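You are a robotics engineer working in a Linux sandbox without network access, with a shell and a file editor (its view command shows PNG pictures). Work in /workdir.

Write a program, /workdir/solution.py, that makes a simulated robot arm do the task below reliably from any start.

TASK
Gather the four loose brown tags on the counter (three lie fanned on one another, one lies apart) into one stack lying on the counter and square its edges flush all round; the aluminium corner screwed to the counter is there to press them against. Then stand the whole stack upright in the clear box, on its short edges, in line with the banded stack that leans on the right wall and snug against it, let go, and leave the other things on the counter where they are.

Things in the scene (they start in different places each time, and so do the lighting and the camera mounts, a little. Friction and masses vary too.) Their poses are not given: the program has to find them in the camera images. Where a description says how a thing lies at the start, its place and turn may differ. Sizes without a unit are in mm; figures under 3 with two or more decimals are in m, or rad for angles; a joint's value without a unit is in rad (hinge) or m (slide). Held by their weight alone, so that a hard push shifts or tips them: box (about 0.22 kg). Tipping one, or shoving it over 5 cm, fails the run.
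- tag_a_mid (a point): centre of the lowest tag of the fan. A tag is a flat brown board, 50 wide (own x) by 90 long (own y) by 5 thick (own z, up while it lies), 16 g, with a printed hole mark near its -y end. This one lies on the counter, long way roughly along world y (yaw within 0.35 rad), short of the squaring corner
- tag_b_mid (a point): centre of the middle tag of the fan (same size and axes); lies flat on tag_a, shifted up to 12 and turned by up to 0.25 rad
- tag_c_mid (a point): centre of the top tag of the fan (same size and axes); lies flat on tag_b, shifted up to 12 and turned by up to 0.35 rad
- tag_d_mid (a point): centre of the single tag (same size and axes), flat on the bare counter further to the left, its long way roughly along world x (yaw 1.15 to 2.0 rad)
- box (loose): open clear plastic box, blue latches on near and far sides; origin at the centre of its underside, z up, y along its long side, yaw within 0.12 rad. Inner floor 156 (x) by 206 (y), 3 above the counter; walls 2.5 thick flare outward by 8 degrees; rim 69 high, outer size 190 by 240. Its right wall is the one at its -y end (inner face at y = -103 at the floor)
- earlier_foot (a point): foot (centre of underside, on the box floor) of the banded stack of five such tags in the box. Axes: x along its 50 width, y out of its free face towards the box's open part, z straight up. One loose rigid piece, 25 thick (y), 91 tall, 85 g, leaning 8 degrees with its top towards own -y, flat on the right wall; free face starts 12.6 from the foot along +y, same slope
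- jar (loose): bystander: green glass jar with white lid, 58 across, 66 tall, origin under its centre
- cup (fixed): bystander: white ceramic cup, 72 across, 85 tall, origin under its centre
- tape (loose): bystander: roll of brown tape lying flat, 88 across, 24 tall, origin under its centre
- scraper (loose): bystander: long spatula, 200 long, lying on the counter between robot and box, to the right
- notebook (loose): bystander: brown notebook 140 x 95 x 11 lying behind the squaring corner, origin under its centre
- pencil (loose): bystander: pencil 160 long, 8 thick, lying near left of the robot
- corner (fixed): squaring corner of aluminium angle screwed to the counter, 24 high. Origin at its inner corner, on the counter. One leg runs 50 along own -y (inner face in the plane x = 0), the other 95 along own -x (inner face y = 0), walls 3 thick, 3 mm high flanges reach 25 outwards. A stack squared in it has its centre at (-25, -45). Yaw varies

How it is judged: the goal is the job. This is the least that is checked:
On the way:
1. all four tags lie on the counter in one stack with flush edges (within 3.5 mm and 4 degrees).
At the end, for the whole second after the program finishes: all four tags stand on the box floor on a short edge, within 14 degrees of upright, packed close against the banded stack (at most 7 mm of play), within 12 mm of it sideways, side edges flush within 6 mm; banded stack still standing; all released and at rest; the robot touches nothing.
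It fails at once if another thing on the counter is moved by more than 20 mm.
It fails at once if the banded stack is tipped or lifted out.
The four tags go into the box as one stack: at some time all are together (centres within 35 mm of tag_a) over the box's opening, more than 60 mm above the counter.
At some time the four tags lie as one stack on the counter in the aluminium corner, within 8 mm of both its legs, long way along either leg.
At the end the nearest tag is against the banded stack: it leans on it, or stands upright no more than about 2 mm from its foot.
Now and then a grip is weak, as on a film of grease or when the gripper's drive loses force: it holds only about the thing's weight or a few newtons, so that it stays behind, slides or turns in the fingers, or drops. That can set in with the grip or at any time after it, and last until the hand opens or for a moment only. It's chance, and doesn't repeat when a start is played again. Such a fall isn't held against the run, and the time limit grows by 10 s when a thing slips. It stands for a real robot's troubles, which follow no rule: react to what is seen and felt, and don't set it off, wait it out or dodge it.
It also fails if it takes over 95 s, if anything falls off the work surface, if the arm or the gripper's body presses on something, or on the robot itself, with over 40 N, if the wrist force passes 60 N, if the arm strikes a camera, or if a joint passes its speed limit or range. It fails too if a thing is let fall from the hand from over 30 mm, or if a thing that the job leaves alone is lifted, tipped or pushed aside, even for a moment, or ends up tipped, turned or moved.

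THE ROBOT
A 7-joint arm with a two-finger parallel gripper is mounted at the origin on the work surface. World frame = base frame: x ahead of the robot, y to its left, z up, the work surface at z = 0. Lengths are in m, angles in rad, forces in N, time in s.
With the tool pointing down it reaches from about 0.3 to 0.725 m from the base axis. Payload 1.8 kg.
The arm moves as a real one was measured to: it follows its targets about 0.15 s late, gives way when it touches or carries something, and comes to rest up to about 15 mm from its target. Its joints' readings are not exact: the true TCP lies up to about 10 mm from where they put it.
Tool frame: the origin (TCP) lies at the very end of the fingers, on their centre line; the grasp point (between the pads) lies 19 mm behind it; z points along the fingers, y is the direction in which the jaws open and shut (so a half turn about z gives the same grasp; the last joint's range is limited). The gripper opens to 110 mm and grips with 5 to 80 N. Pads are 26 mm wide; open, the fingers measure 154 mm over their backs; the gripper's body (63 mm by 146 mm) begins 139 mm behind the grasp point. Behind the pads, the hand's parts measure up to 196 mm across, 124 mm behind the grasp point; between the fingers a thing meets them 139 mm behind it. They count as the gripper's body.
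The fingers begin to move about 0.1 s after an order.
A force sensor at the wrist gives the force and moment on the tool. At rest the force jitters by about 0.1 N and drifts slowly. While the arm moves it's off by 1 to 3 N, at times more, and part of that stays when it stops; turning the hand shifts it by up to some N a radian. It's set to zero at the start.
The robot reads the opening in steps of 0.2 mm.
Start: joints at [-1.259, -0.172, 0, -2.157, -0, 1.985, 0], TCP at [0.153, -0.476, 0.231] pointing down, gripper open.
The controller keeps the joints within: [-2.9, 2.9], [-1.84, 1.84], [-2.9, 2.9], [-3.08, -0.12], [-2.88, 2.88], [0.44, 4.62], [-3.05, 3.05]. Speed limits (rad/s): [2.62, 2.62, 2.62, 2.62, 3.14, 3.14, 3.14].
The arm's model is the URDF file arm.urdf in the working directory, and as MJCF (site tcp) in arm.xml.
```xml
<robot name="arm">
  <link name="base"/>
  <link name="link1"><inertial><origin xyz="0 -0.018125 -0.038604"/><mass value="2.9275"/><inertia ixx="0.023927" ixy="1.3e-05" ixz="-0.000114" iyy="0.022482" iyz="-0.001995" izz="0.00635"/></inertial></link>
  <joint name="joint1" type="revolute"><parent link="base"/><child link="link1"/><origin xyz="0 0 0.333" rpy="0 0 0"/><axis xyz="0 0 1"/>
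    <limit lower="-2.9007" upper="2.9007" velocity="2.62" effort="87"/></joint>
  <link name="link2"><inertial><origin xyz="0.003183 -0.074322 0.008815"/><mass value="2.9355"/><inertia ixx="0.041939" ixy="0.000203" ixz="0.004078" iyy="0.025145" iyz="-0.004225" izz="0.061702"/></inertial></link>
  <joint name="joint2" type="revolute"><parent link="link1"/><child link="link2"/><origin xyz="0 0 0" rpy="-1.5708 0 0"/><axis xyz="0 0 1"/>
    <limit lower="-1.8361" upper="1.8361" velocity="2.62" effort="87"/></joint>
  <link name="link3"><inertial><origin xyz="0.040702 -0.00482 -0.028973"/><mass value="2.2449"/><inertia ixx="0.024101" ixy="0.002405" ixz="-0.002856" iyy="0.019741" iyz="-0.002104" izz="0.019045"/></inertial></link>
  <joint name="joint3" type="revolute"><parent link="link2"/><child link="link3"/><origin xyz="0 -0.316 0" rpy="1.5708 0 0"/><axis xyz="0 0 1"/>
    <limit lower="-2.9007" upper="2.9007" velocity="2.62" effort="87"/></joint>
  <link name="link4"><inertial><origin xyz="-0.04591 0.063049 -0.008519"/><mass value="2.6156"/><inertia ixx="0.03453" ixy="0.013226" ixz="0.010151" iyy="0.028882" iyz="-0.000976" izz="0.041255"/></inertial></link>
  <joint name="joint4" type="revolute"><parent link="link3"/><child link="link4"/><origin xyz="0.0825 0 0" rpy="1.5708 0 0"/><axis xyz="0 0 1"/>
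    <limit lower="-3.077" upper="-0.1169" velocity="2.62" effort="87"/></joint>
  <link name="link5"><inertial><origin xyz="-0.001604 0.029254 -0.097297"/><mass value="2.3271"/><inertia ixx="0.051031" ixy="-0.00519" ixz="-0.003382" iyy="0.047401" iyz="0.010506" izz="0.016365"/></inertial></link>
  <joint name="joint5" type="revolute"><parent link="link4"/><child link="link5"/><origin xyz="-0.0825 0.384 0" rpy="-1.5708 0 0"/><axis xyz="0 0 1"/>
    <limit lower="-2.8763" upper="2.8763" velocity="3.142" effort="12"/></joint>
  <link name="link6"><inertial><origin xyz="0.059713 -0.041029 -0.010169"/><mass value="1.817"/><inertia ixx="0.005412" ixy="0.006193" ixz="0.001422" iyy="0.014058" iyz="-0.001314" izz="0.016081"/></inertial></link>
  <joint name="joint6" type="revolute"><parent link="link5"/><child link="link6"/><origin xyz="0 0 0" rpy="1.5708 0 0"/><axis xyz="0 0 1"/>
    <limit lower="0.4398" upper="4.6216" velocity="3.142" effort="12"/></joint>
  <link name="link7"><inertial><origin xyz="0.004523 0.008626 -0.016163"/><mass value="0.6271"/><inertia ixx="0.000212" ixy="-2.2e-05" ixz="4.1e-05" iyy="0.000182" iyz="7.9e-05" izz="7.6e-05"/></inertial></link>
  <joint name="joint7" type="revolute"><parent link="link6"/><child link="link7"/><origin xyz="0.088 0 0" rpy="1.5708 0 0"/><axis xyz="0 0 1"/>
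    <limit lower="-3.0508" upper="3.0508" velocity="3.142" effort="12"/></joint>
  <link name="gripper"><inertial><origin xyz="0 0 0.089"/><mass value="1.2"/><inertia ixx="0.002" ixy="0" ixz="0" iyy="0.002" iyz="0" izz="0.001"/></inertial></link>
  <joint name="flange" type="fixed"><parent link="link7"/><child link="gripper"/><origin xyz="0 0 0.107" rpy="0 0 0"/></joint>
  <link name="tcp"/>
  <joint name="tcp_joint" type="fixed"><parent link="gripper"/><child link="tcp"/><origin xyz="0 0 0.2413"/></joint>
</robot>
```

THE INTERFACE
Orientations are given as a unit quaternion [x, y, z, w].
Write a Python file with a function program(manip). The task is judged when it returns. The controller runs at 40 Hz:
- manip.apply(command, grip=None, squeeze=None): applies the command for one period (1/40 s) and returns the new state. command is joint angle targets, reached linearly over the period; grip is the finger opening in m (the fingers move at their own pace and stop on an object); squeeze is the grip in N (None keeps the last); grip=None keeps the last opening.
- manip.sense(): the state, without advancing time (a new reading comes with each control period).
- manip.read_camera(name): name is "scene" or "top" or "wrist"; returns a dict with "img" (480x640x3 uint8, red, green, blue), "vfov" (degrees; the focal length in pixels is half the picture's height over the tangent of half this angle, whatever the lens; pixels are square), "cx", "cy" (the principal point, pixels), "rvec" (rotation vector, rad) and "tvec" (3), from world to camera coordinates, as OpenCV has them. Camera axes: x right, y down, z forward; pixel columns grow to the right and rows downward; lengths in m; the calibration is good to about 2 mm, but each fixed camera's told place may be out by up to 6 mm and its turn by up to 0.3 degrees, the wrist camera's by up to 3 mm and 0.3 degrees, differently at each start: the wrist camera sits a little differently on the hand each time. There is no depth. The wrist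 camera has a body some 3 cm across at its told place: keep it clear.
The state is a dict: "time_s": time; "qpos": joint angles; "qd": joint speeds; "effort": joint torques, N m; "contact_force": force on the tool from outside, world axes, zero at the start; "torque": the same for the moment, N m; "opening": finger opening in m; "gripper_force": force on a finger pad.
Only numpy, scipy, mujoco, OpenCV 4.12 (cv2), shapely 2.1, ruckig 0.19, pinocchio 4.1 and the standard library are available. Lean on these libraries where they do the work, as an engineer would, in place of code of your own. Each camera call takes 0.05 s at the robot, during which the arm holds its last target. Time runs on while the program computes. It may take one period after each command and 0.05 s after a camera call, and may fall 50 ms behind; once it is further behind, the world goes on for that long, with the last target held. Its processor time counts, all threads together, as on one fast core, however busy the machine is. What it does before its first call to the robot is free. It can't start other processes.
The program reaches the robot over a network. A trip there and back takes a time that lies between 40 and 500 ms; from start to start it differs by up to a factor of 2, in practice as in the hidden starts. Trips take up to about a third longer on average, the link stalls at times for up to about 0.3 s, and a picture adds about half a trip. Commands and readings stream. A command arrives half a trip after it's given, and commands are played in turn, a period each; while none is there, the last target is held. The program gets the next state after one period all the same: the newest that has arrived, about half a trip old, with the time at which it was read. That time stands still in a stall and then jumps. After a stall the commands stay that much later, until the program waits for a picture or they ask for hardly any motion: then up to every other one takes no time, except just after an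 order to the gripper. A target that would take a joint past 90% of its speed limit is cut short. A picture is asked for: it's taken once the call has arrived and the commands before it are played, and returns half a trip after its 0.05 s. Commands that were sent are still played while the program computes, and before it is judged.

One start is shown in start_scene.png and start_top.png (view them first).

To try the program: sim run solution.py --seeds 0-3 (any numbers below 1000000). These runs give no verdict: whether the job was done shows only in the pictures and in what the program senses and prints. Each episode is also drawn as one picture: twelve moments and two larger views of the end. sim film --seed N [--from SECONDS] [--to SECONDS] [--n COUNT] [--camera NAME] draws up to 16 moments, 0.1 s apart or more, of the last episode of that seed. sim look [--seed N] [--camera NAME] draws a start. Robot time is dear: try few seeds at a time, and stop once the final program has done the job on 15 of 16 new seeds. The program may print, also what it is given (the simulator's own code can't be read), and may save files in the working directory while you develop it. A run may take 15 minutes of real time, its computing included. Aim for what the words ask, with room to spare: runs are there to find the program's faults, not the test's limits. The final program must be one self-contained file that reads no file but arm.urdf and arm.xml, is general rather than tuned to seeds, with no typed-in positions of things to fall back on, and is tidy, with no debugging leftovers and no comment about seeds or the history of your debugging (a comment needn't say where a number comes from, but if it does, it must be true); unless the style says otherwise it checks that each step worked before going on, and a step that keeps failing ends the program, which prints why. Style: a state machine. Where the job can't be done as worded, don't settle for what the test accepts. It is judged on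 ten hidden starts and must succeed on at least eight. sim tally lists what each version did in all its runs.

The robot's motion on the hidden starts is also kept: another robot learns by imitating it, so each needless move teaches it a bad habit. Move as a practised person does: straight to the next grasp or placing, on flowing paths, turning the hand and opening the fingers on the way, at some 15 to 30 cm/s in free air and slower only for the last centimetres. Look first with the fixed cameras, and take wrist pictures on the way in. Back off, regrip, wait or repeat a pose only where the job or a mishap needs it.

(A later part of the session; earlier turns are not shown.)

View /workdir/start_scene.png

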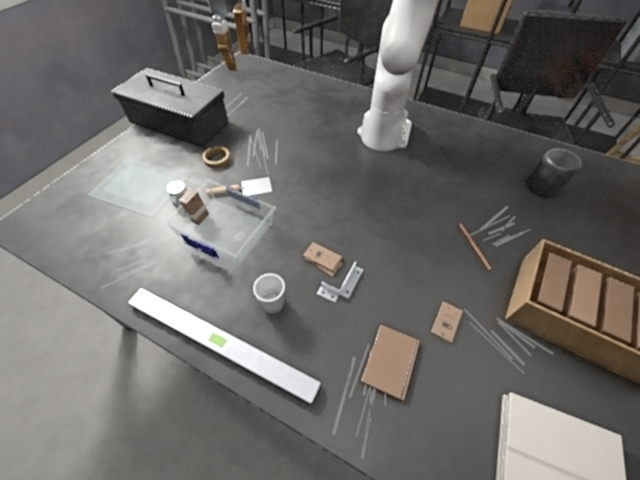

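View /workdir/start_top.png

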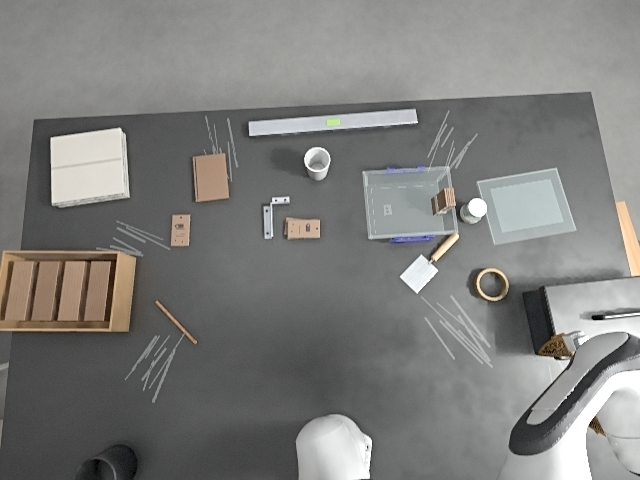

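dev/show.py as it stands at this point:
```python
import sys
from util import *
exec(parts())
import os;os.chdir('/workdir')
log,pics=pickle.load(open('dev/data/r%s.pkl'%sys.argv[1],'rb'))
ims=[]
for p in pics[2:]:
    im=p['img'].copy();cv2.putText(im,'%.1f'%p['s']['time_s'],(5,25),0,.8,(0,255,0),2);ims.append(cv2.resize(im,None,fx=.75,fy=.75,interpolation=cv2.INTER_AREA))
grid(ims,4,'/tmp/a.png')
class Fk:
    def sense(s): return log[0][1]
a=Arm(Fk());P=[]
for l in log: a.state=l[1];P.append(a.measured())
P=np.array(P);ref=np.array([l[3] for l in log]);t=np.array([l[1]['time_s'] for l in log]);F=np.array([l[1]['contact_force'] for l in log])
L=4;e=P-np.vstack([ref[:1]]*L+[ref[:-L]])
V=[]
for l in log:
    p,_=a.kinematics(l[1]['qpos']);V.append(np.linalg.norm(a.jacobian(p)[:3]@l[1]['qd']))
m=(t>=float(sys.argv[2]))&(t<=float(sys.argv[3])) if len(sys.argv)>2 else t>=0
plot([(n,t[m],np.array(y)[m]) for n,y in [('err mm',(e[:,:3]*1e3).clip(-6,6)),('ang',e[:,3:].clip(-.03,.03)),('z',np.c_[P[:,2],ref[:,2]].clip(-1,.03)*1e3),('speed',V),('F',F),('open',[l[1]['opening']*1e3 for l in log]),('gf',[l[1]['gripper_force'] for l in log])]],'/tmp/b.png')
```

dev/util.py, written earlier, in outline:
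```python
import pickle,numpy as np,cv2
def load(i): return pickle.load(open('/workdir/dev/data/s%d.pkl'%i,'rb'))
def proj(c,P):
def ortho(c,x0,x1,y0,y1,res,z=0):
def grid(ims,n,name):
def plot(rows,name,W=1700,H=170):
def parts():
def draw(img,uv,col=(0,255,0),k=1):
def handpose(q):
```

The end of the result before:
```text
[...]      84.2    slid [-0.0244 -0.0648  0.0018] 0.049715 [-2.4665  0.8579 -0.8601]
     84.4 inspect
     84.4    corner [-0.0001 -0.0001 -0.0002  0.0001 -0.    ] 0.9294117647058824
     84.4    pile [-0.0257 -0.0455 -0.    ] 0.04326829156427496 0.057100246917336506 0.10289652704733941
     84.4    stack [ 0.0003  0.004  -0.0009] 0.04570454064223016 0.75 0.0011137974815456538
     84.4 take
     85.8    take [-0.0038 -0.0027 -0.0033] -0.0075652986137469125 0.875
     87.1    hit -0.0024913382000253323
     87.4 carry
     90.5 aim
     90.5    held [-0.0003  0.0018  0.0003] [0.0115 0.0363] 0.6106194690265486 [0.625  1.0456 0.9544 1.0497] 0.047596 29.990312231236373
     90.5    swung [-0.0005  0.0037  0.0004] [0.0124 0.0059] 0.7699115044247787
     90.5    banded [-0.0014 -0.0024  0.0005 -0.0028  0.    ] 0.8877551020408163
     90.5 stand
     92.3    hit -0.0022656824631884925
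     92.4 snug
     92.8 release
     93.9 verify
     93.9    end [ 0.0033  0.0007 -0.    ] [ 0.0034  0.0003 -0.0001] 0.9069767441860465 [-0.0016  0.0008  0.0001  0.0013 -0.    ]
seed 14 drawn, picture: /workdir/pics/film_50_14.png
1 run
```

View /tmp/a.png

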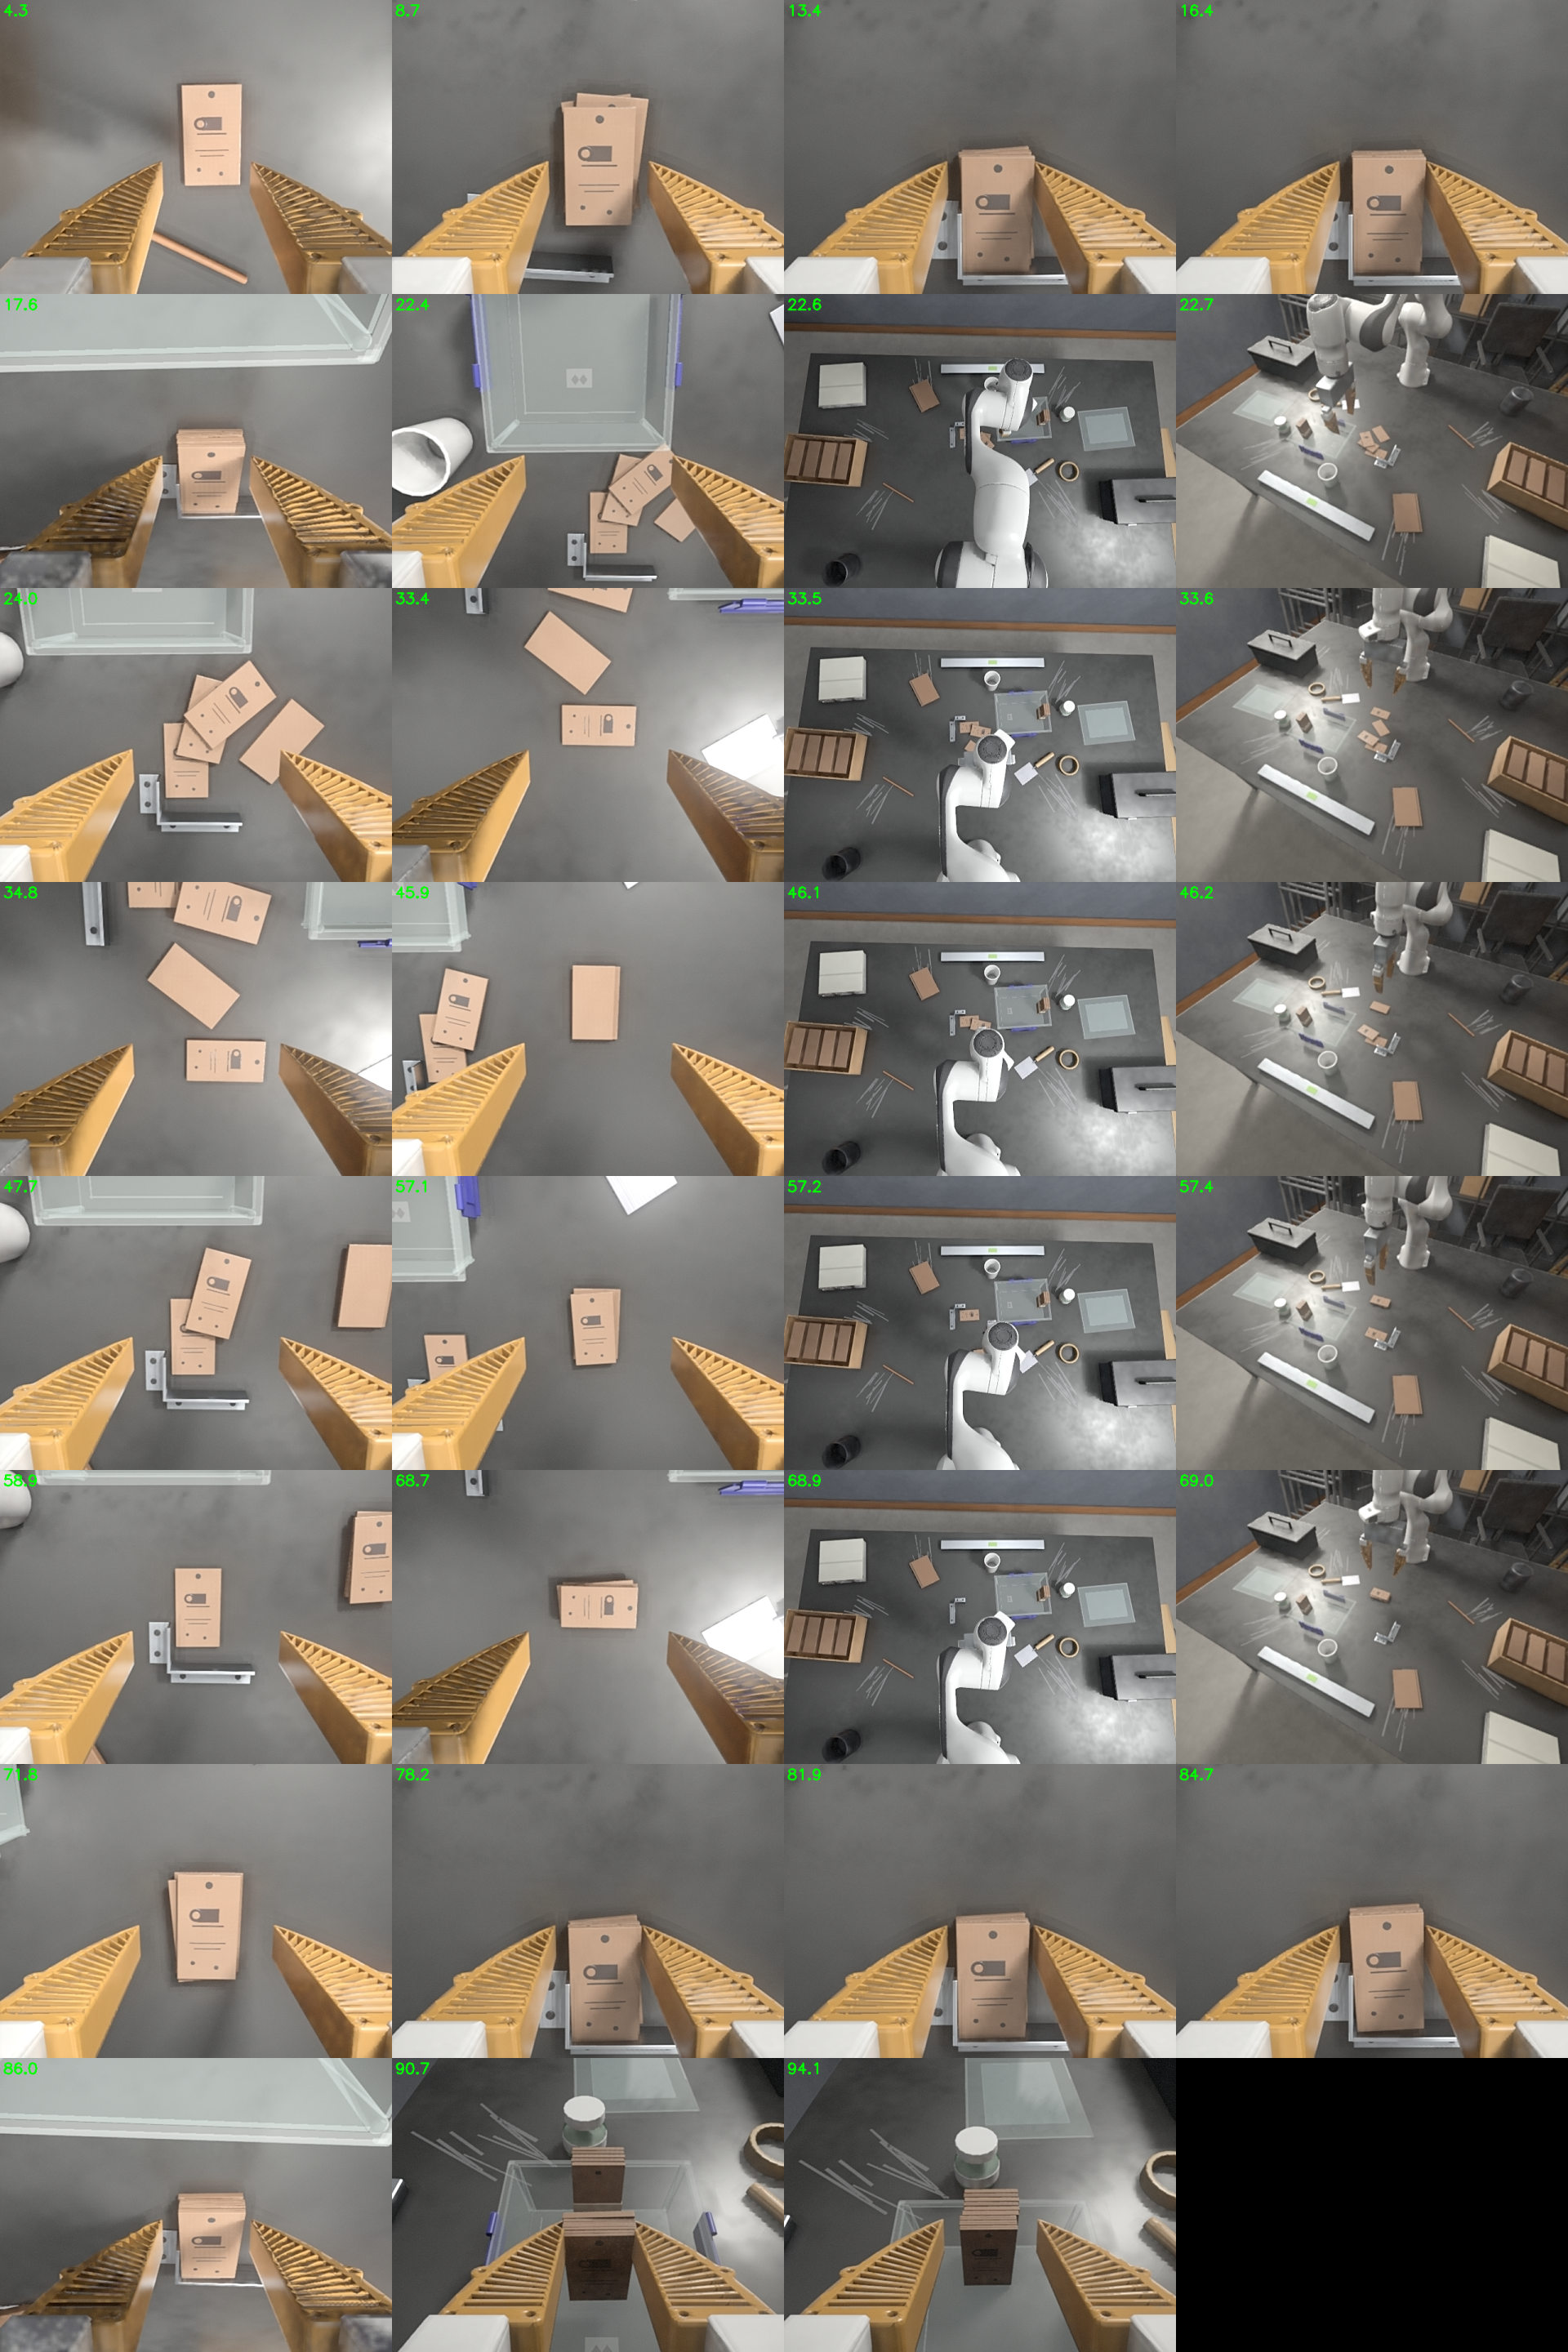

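```bash
cd /workdir/dev; python show.py 14 9.8 16.3; python - <<'P'
from util import *
log,pics=pickle.load(open('data/r14.pkl','rb'))
ims=[]
for p in pics:
    if p['name']=='wrist' and any(abs(p['s']['time_s']-t)<.1 for t in (8.7,13.4,16.4,71.8,78.2,81.9,84.7,90.7)):
        ims.append(cv2.resize(p['img'][140:480,240:440],None,fx=2.4,fy=2.4,interpolation=cv2.INTER_CUBIC))
grid(ims,4,'/tmp/a.png')
P
```

View /tmp/a.png

View /tmp/b.png

```bash
cd /workdir/dev; cat psim.py ps2.py ps3.py
```

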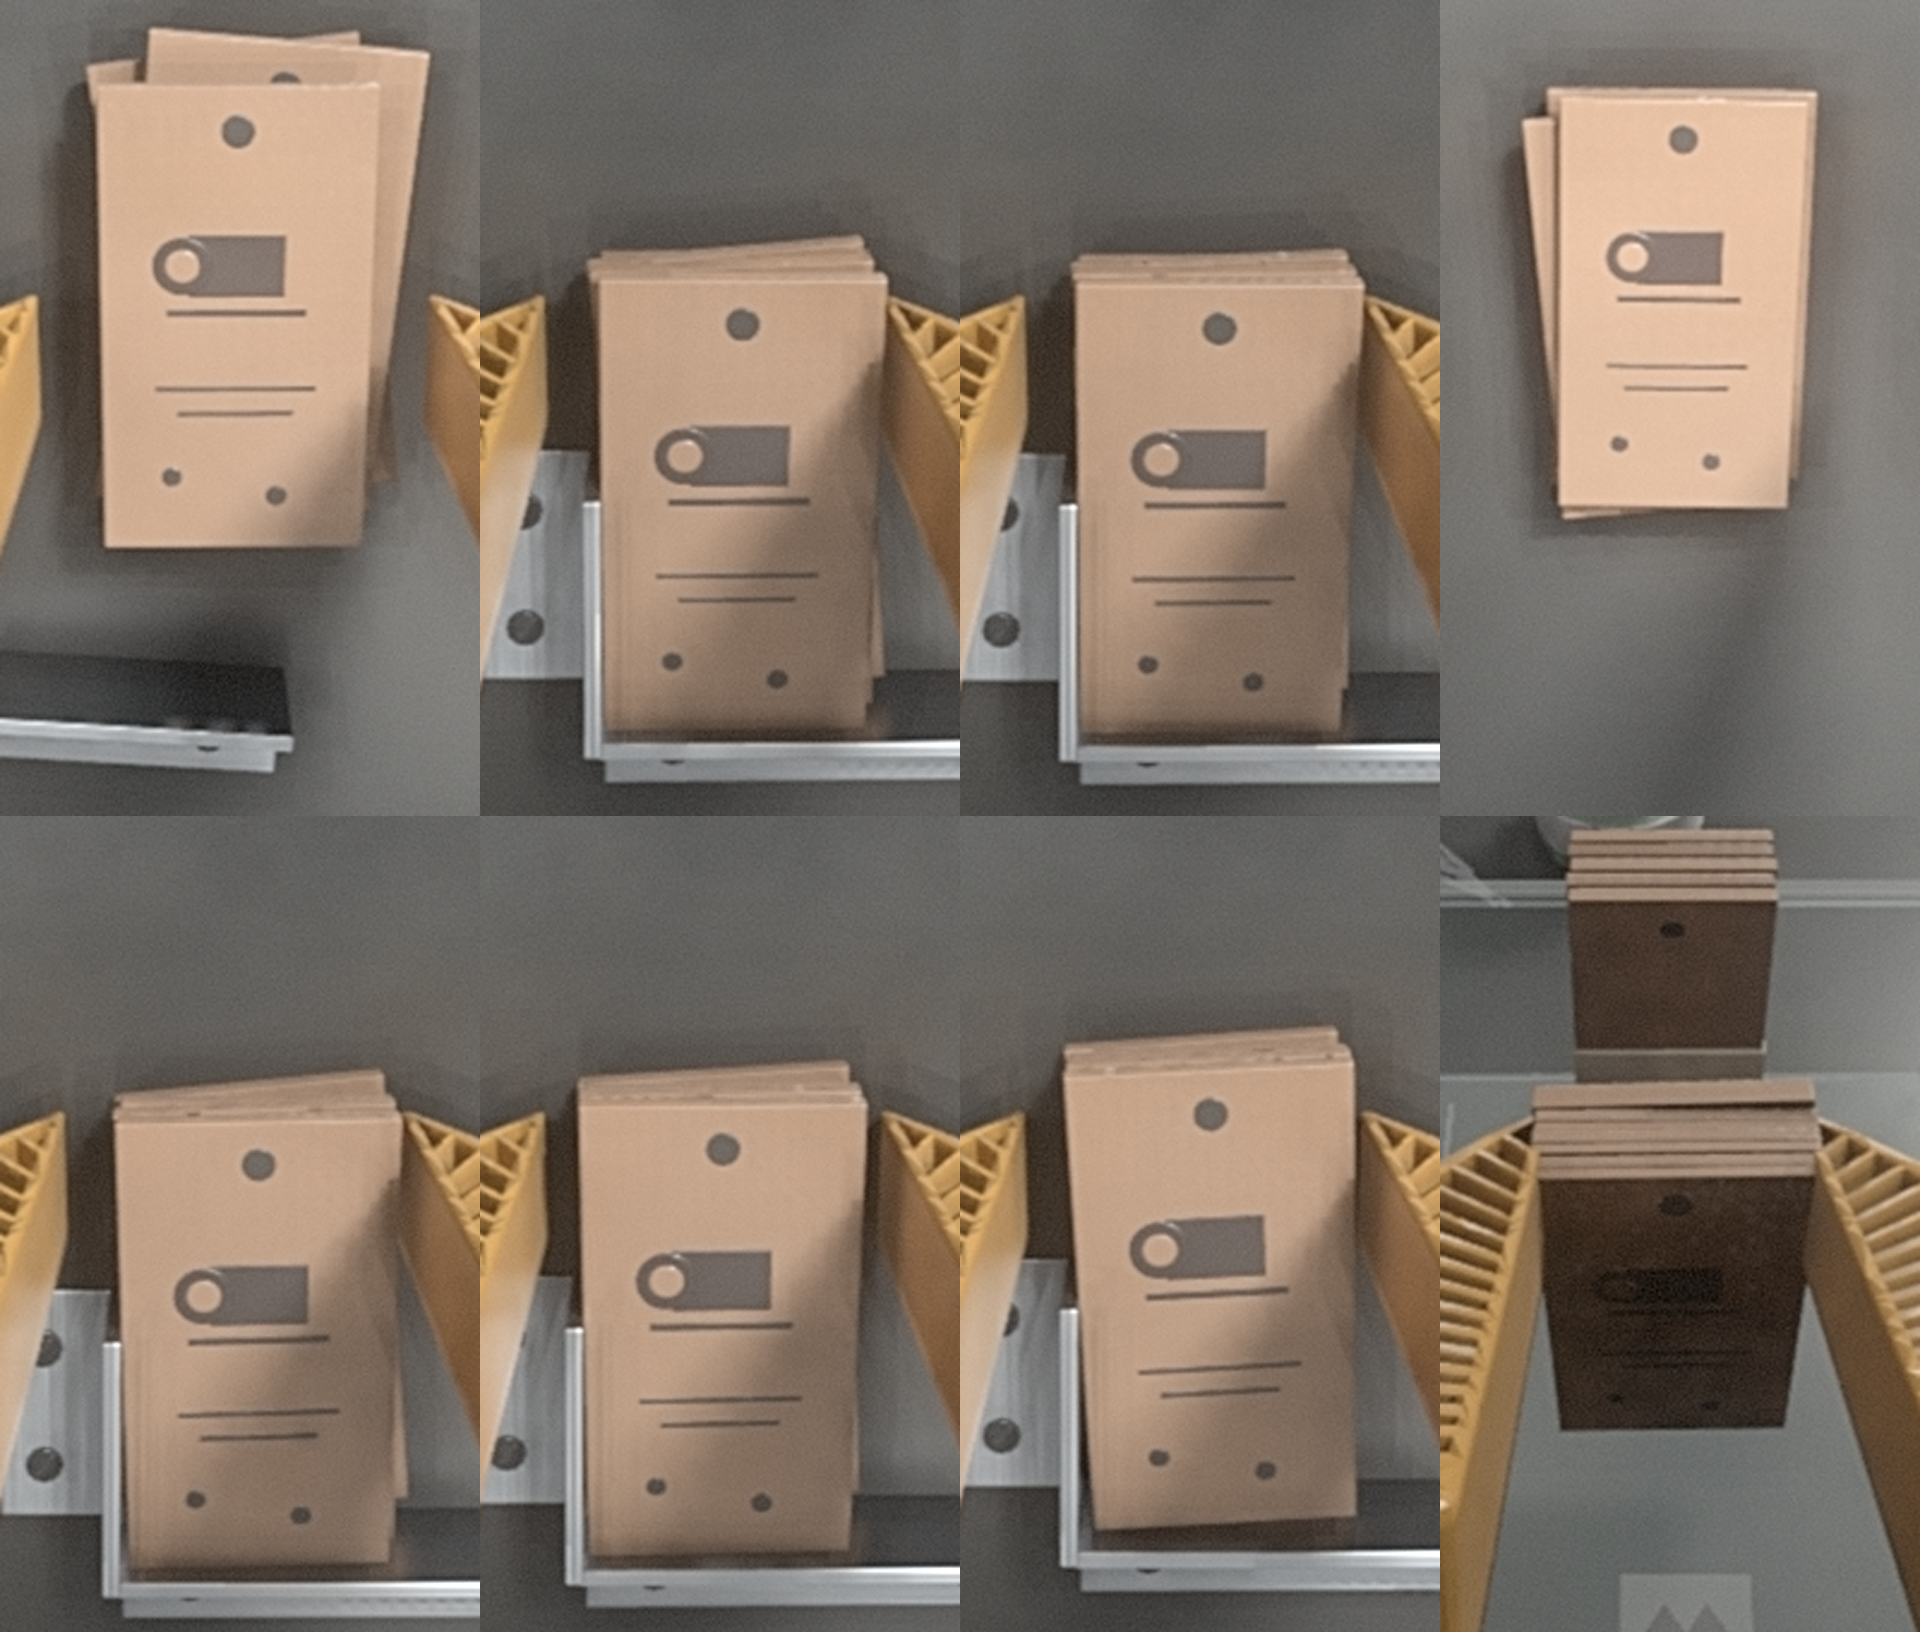

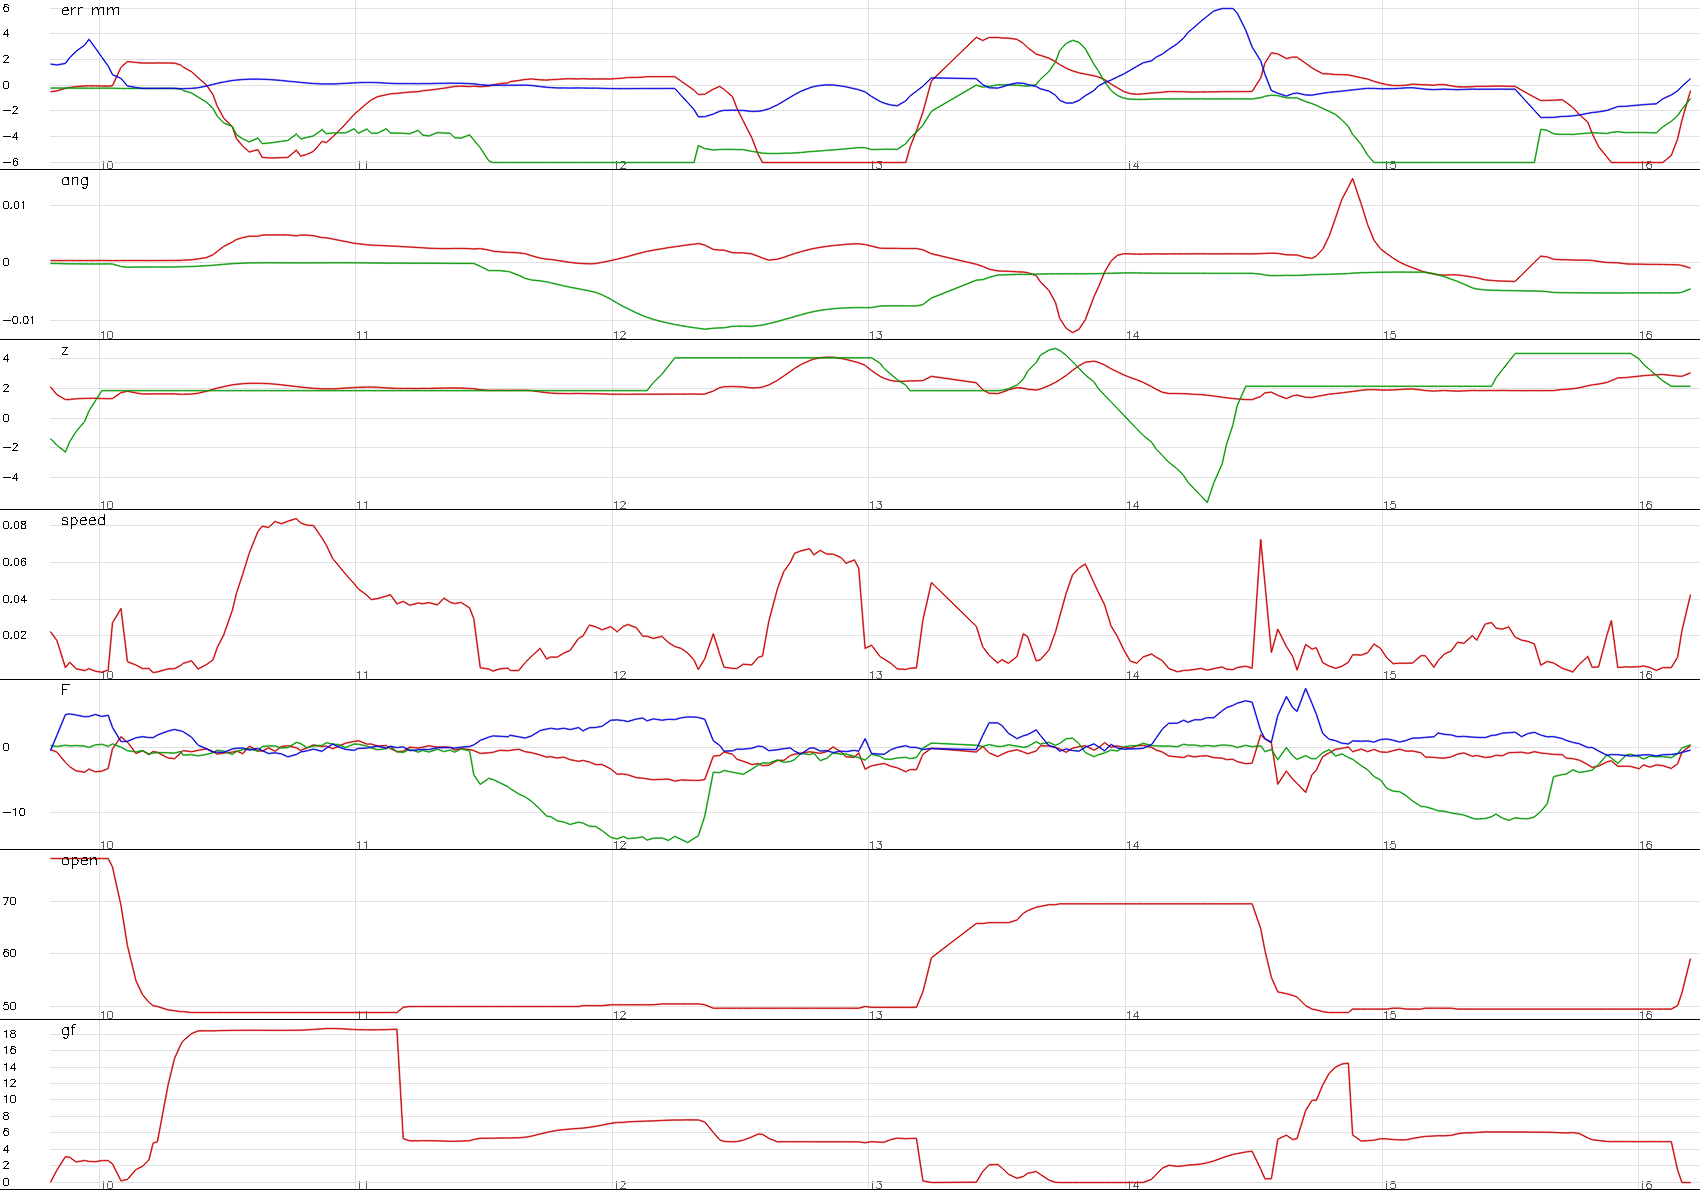

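```text
import mujoco,numpy as np,sys
from multiprocessing import Pool
np.set_printoptions(precision=3,suppress=True,linewidth=170)
def build(mw,mt,mtab,mp,tags):
    def fv(s): return ' '.join('%g %g %g'%(s*t,y,z) for t,z in((0,0),(.002,0),(.014,.03),(.022,.09),(0,.09)) for y in(-.013,.013))
    T=''.join(f'<body name="t{i}" pos="{x} {y} {.0025+.005*i}" euler="0 0 {a}"><freejoint/><geom name="t{i}" type="box" size=".025 .045 .0025" mass=".016" friction="{mt}"/></body>' for i,(x,y,a) in enumerate(tags))
    F=''.join(f'<body><joint name="f{i}" type="slide" axis="{s} 0 0" damping="15" armature=".1"/><geom type="mesh" mesh="m{i}" mass=".05" priority="2" solref=".008 1" solimp=".93 .98 .002" friction="{mp}" contype="2" conaffinity="1"/></body>' for i,s in enumerate((-1,1)))
    return mujoco.MjModel.from_xml_string(f'''<mujoco><compiler angle="radian"/><option timestep=".002" cone="elliptic" impratio="10" noslip_iterations="2" integrator="implicitfast"><flag multiccd="enable"/></option>
<default><geom solref=".006 1"/></default><asset><mesh name="m0" vertex="{fv(-1)}"/><mesh name="m1" vertex="{fv(1)}"/></asset><worldbody>
<geom type="plane" size="1 1 1" priority="1" friction="{mtab}"/>
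<geom type="box" pos="-.046 .0015 .012" size=".049 .0015 .012" priority="1" friction="{mw}"/><geom type="box" pos=".0015 -.025 .012" size=".0015 .025 .012" priority="1" friction="{mw}"/>
<body name="h" pos="0 0 .0015" gravcomp="1"><joint type="slide" axis="1 0 0" damping="60" frictionloss="1"/><joint type="slide" axis="0 1 0" damping="60" frictionloss="1"/><joint type="hinge" axis="0 0 1" damping="2" armature=".03"/><inertial pos="0 0 0" mass="2" diaginertia=".01 .01 .01"/>{F}</body>{T}</worldbody>
<equality><joint joint1="f0" joint2="f1" solref=".004 1"/></equality></mujoco>''')
def rot(a): return np.array([[np.cos(a),-np.sin(a)],[np.sin(a),np.cos(a)]])
class S:
    def __init__(s,seed,mw):
        r=np.random.default_rng(seed);a=np.array([r.uniform(-.078,-.062),r.uniform(-.098,-.08),r.uniform(-.4,.4)])
        tags=[a,a+[*r.uniform(-.009,.009,2),r.uniform(-.25,.25)],a+[*r.uniform(-.009,.009,2),r.uniform(-.35,.35)]]
        d=np.mean(tags,0);d[2]*=.7;d[:2]+=r.normal(0,.0015,2);tags.append(d);s.r=r
        s.M=build(mw,r.uniform(.3,.6),r.uniform(.3,.7),r.uniform(.7,1.0),tags);s.D=mujoco.MjData(s.M);s.F=np.zeros(2);s.sq=20;s.T=0;s.err=r.normal(0,.001,2);s.fr=[]
        s.put([-.3,-.3,0,.05]);mujoco.mj_forward(s.M,s.D)
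    def put(s,p):
        s.p=np.array(p,float);s.D.qpos[:5]=[*(s.p[:2]+s.err),p[2],p[3]/2,p[3]/2];s.D.qvel[:5]=0
    def tags(s):
        q=s.D.qpos[5:].reshape(4,7);return np.c_[q[:,:2],2*np.arctan2(q[:,6],q[:,3]),q[:,2]]
    def pts(s):
        u=np.linspace(-1,1,41);e=np.r_[np.c_[u,u*0+1],np.c_[u,u*0-1],np.c_[u*0+1,u],np.c_[u*0-1,u]]*[.025,.045]
        return np.vstack([t[:2]+e@rot(t[2]).T for t in s.tags()])
    def go(s,p,v=.05,lim=None,T=None):
        p=np.array(p,float);p0=s.p.copy();T=T or max(np.linalg.norm((p-p0)*[1,1,.03,.5])/v,.05);n=int(T/.002);D=s.D
        for i in range(1,n+1):
            s.p=p0+(p-p0)*i/n;vel=(p-p0)/T
            s.F=500*(s.p[:2]+s.err-D.qpos[:2]);D.qfrc_applied[:2]=s.F+60*vel[:2]+np.sign(vel[:2]);D.qfrc_applied[2]=25*(s.p[2]-D.qpos[2])+2*vel[2]
            D.qfrc_applied[3:5]=np.clip(12000*(s.p[3]/2-D.qpos[3:5]),-s.sq,s.sq)
            mujoco.mj_step(s.M,D);s.T+=.002
        s.fr.append((s.tags(),D.qpos[:5].copy()))
    def hold(s,T): s.go(s.p,T=T)
    def score(s):
        s.put([-.3,-.3,0,.05]);s.hold(.2);t=s.tags()
        return [np.ptp(t[:,0])*1e3,np.ptp(t[:,1])*1e3,np.degrees(np.abs(t[:,2]).max()),np.abs(t[:,0]+.025).max()*1e3,np.abs(t[:,1]+.045).max()*1e3]
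def pose(A,B):
    A=np.array(A);B=np.array(B);g=np.linalg.norm(A-B);u=(A-B)/g;v=np.array([u[1],-u[0]]);c=(A+B)/2-.013*v
    return [*c,np.arctan2(u[1],u[0]),g]
def s2(s):
    P=s.pts();c=s.tags()[:,:2].mean(0);y=P[:,1].min()-.016
    s.put([c[0],y,0,.03]);s.go([c[0]+.01,-.113,0,.03])
    P=s.pts();s.put([P[:,0].min()-.016,-.033,np.pi/2,.034]);s.go([-.063+.012,-.033,np.pi/2,.034]);s.hold(.2);s.go([-.07,-.033,np.pi/2,.034])
    s.put([-.025,s.pts()[:,1].min()-.016,0,.028]);s.go([-.025,-.103+.01,0,.028]);s.hold(.2);s.go([-.025,-.11,0,.028])
def start(s,ya=.015,xb=0):
    P=s.pts();c=s.tags()[:,:2].mean(0);yA=c[1]+ya;xB=c[0]+xb
    xA=P[(P[:,1]>yA-.03)&(P[:,1]<yA+.012),0].min()-.004;yB=P[(P[:,0]>xB-.028)&(P[:,0]<xB+.008),1].min()-.004
    s.put(pose((xA,yA),(xB,yB)))
def v0(s):
    start(s);s.go(pose((-.055,-.03),(-.028,-.097)));s.go(np.add(pose((-.05,-.025),(-.025,-.09)),[.012,.012,0,0]),.03);s.hold(.2);s.go(pose((-.056,-.03),(-.03,-.097)))
def v1(s):
    start(s);s.go(pose((-.058,-.04),(-.03,-.102)));s.go(np.add(pose((-.05,-.033),(-.025,-.1)),[.012,0,0,0]),.03)
    s.go(np.add(pose((-.05,-.025),(-.025,-.09)),[.004,.016,0,0]),.03);s.hold(.2);s.go(pose((-.056,-.03),(-.03,-.097)))
def run(a):
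    f,seed,mw=a;s=S(seed,mw);f(s);return s.score()
def ev(fs,mws=(.3,.5,.7),n=40):
  with Pool(4) as p:
    for f in fs:
        for mw in mws:
            R=np.array(p.map(run,[(f,i,mw) for i in range(n)]));ok=(R[:,:2].max(1)<1.5)&(R[:,2]<1.5);ok2=(R[:,:2].max(1)<3.5)&(R[:,2]<4)
            print(f.__name__,mw,ok.mean(),ok2.mean(),np.median(R,0),np.percentile(R,90,0),np.where(~ok2)[0][:8],flush=True)
if __name__=='__main__': ev([s2,v0,v1])
def pic(f,seeds,mw,name='/tmp/a.png'):
    import cv2
    rows=[]
    for sd in seeds:
        s=S(sd,mw);s.fr.append((s.tags(),s.D.qpos[:5].copy()));f(s);ims=[]
        for t,h in s.fr:
            im=np.full((230,200,3),255,np.uint8);px=lambda P:(np.c_[160+P[:,0]*1250,15-P[:,1]*1250]*16).astype(np.int32)
            pl=lambda P,c:cv2.polylines(im,[px(np.array(P))],True,c,1,cv2.LINE_AA,4)
            pl([(-.095,0),(0,0),(0,-.05),(.003,-.05),(.003,.003),(-.095,.003)],(0,0,0))
            for k,c in zip(t,[(255,0,0),(0,160,0),(0,0,255),(0,150,200)]): pl(k[:2]+np.array([(-1,-1),(1,-1),(1,1),(-1,1)])*[.025,.045]@rot(k[2]).T,c)
            for sg in(-1,1): pl(h[:2]+np.array([(sg*h[3],-.013),(sg*h[3],.013),(sg*(h[3]+.005),.013),(sg*(h[3]+.005),-.013)])@rot(h[2]).T,(0,0,0))
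            ims.append(im)
        rows.append(np.hstack(ims[-9:]))
    w=min(r.shape[1] for r in rows);cv2.imwrite(name,np.vstack([r[:,-w:] for r in rows]))
from psim import *
def grab(s,back,firm=70):
    t=s.tags();yaw=t[3,2];P=(s.pts()-t[3,:2])@rot(yaw);y=P[:,1].min()+back
    c=t[3,:2]+rot(yaw)@[0,y];s.put([*c,yaw,.1]);s.sq=5;s.go([*c,yaw,.04],T=.3);s.sq=firm;s.hold(.15)
    P=(s.pts()-c)@rot(yaw);s.w0=s.D.qpos[3]*2
    s.go([-.046,-P[:,1].max()-.004,0,.04],.07);s.sq=5
def rear(s):
    grab(s,.021);s.go([-.046,-.065+.016,0,.04],.04);s.hold(.2);s.w=s.D.qpos[3]*2
    s.go([-.024,-.065+.004,0,.04],.05);s.hold(.1);s.go([-.025,-.066,0,.06],T=.2)
def mid(s):
    grab(s,.05);s.go([-.046,-.02+.016,0,.04],.04);s.hold(.2);s.w=s.D.qpos[3]*2;s.go([-.046,-.022,0,.06],T=.2)
def rearlong(s):
    grab(s,.03);s.go([-.046,-.02+.016,0,.04],.04);s.hold(.2);s.w=s.D.qpos[3]*2;s.go([-.046,-.022,0,.06],T=.2)
if __name__=='__main__':
    for i in range(4):
        s=S(i,.4);t=s.tags()[:,2];mid(s);print(t-t[3],s.w0,s.w)
    ev([rear,mid,rearlong])
from ps2 import *
def r_(s,b):
    grab(s,b);s.go([-.044,-.066+.016,0,.04],.04);s.hold(.2)
    s.go([-.024,-.066+.004,0,.04],.05);s.hold(.1);s.go([-.025,-.066,0,.06],T=.2)
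def r8(s): r_(s,.008)
def r12(s): r_(s,.012)
def r16(s): r_(s,.016)
if __name__=='__main__': ev([r8,r12,r16],(.4,),100)
```

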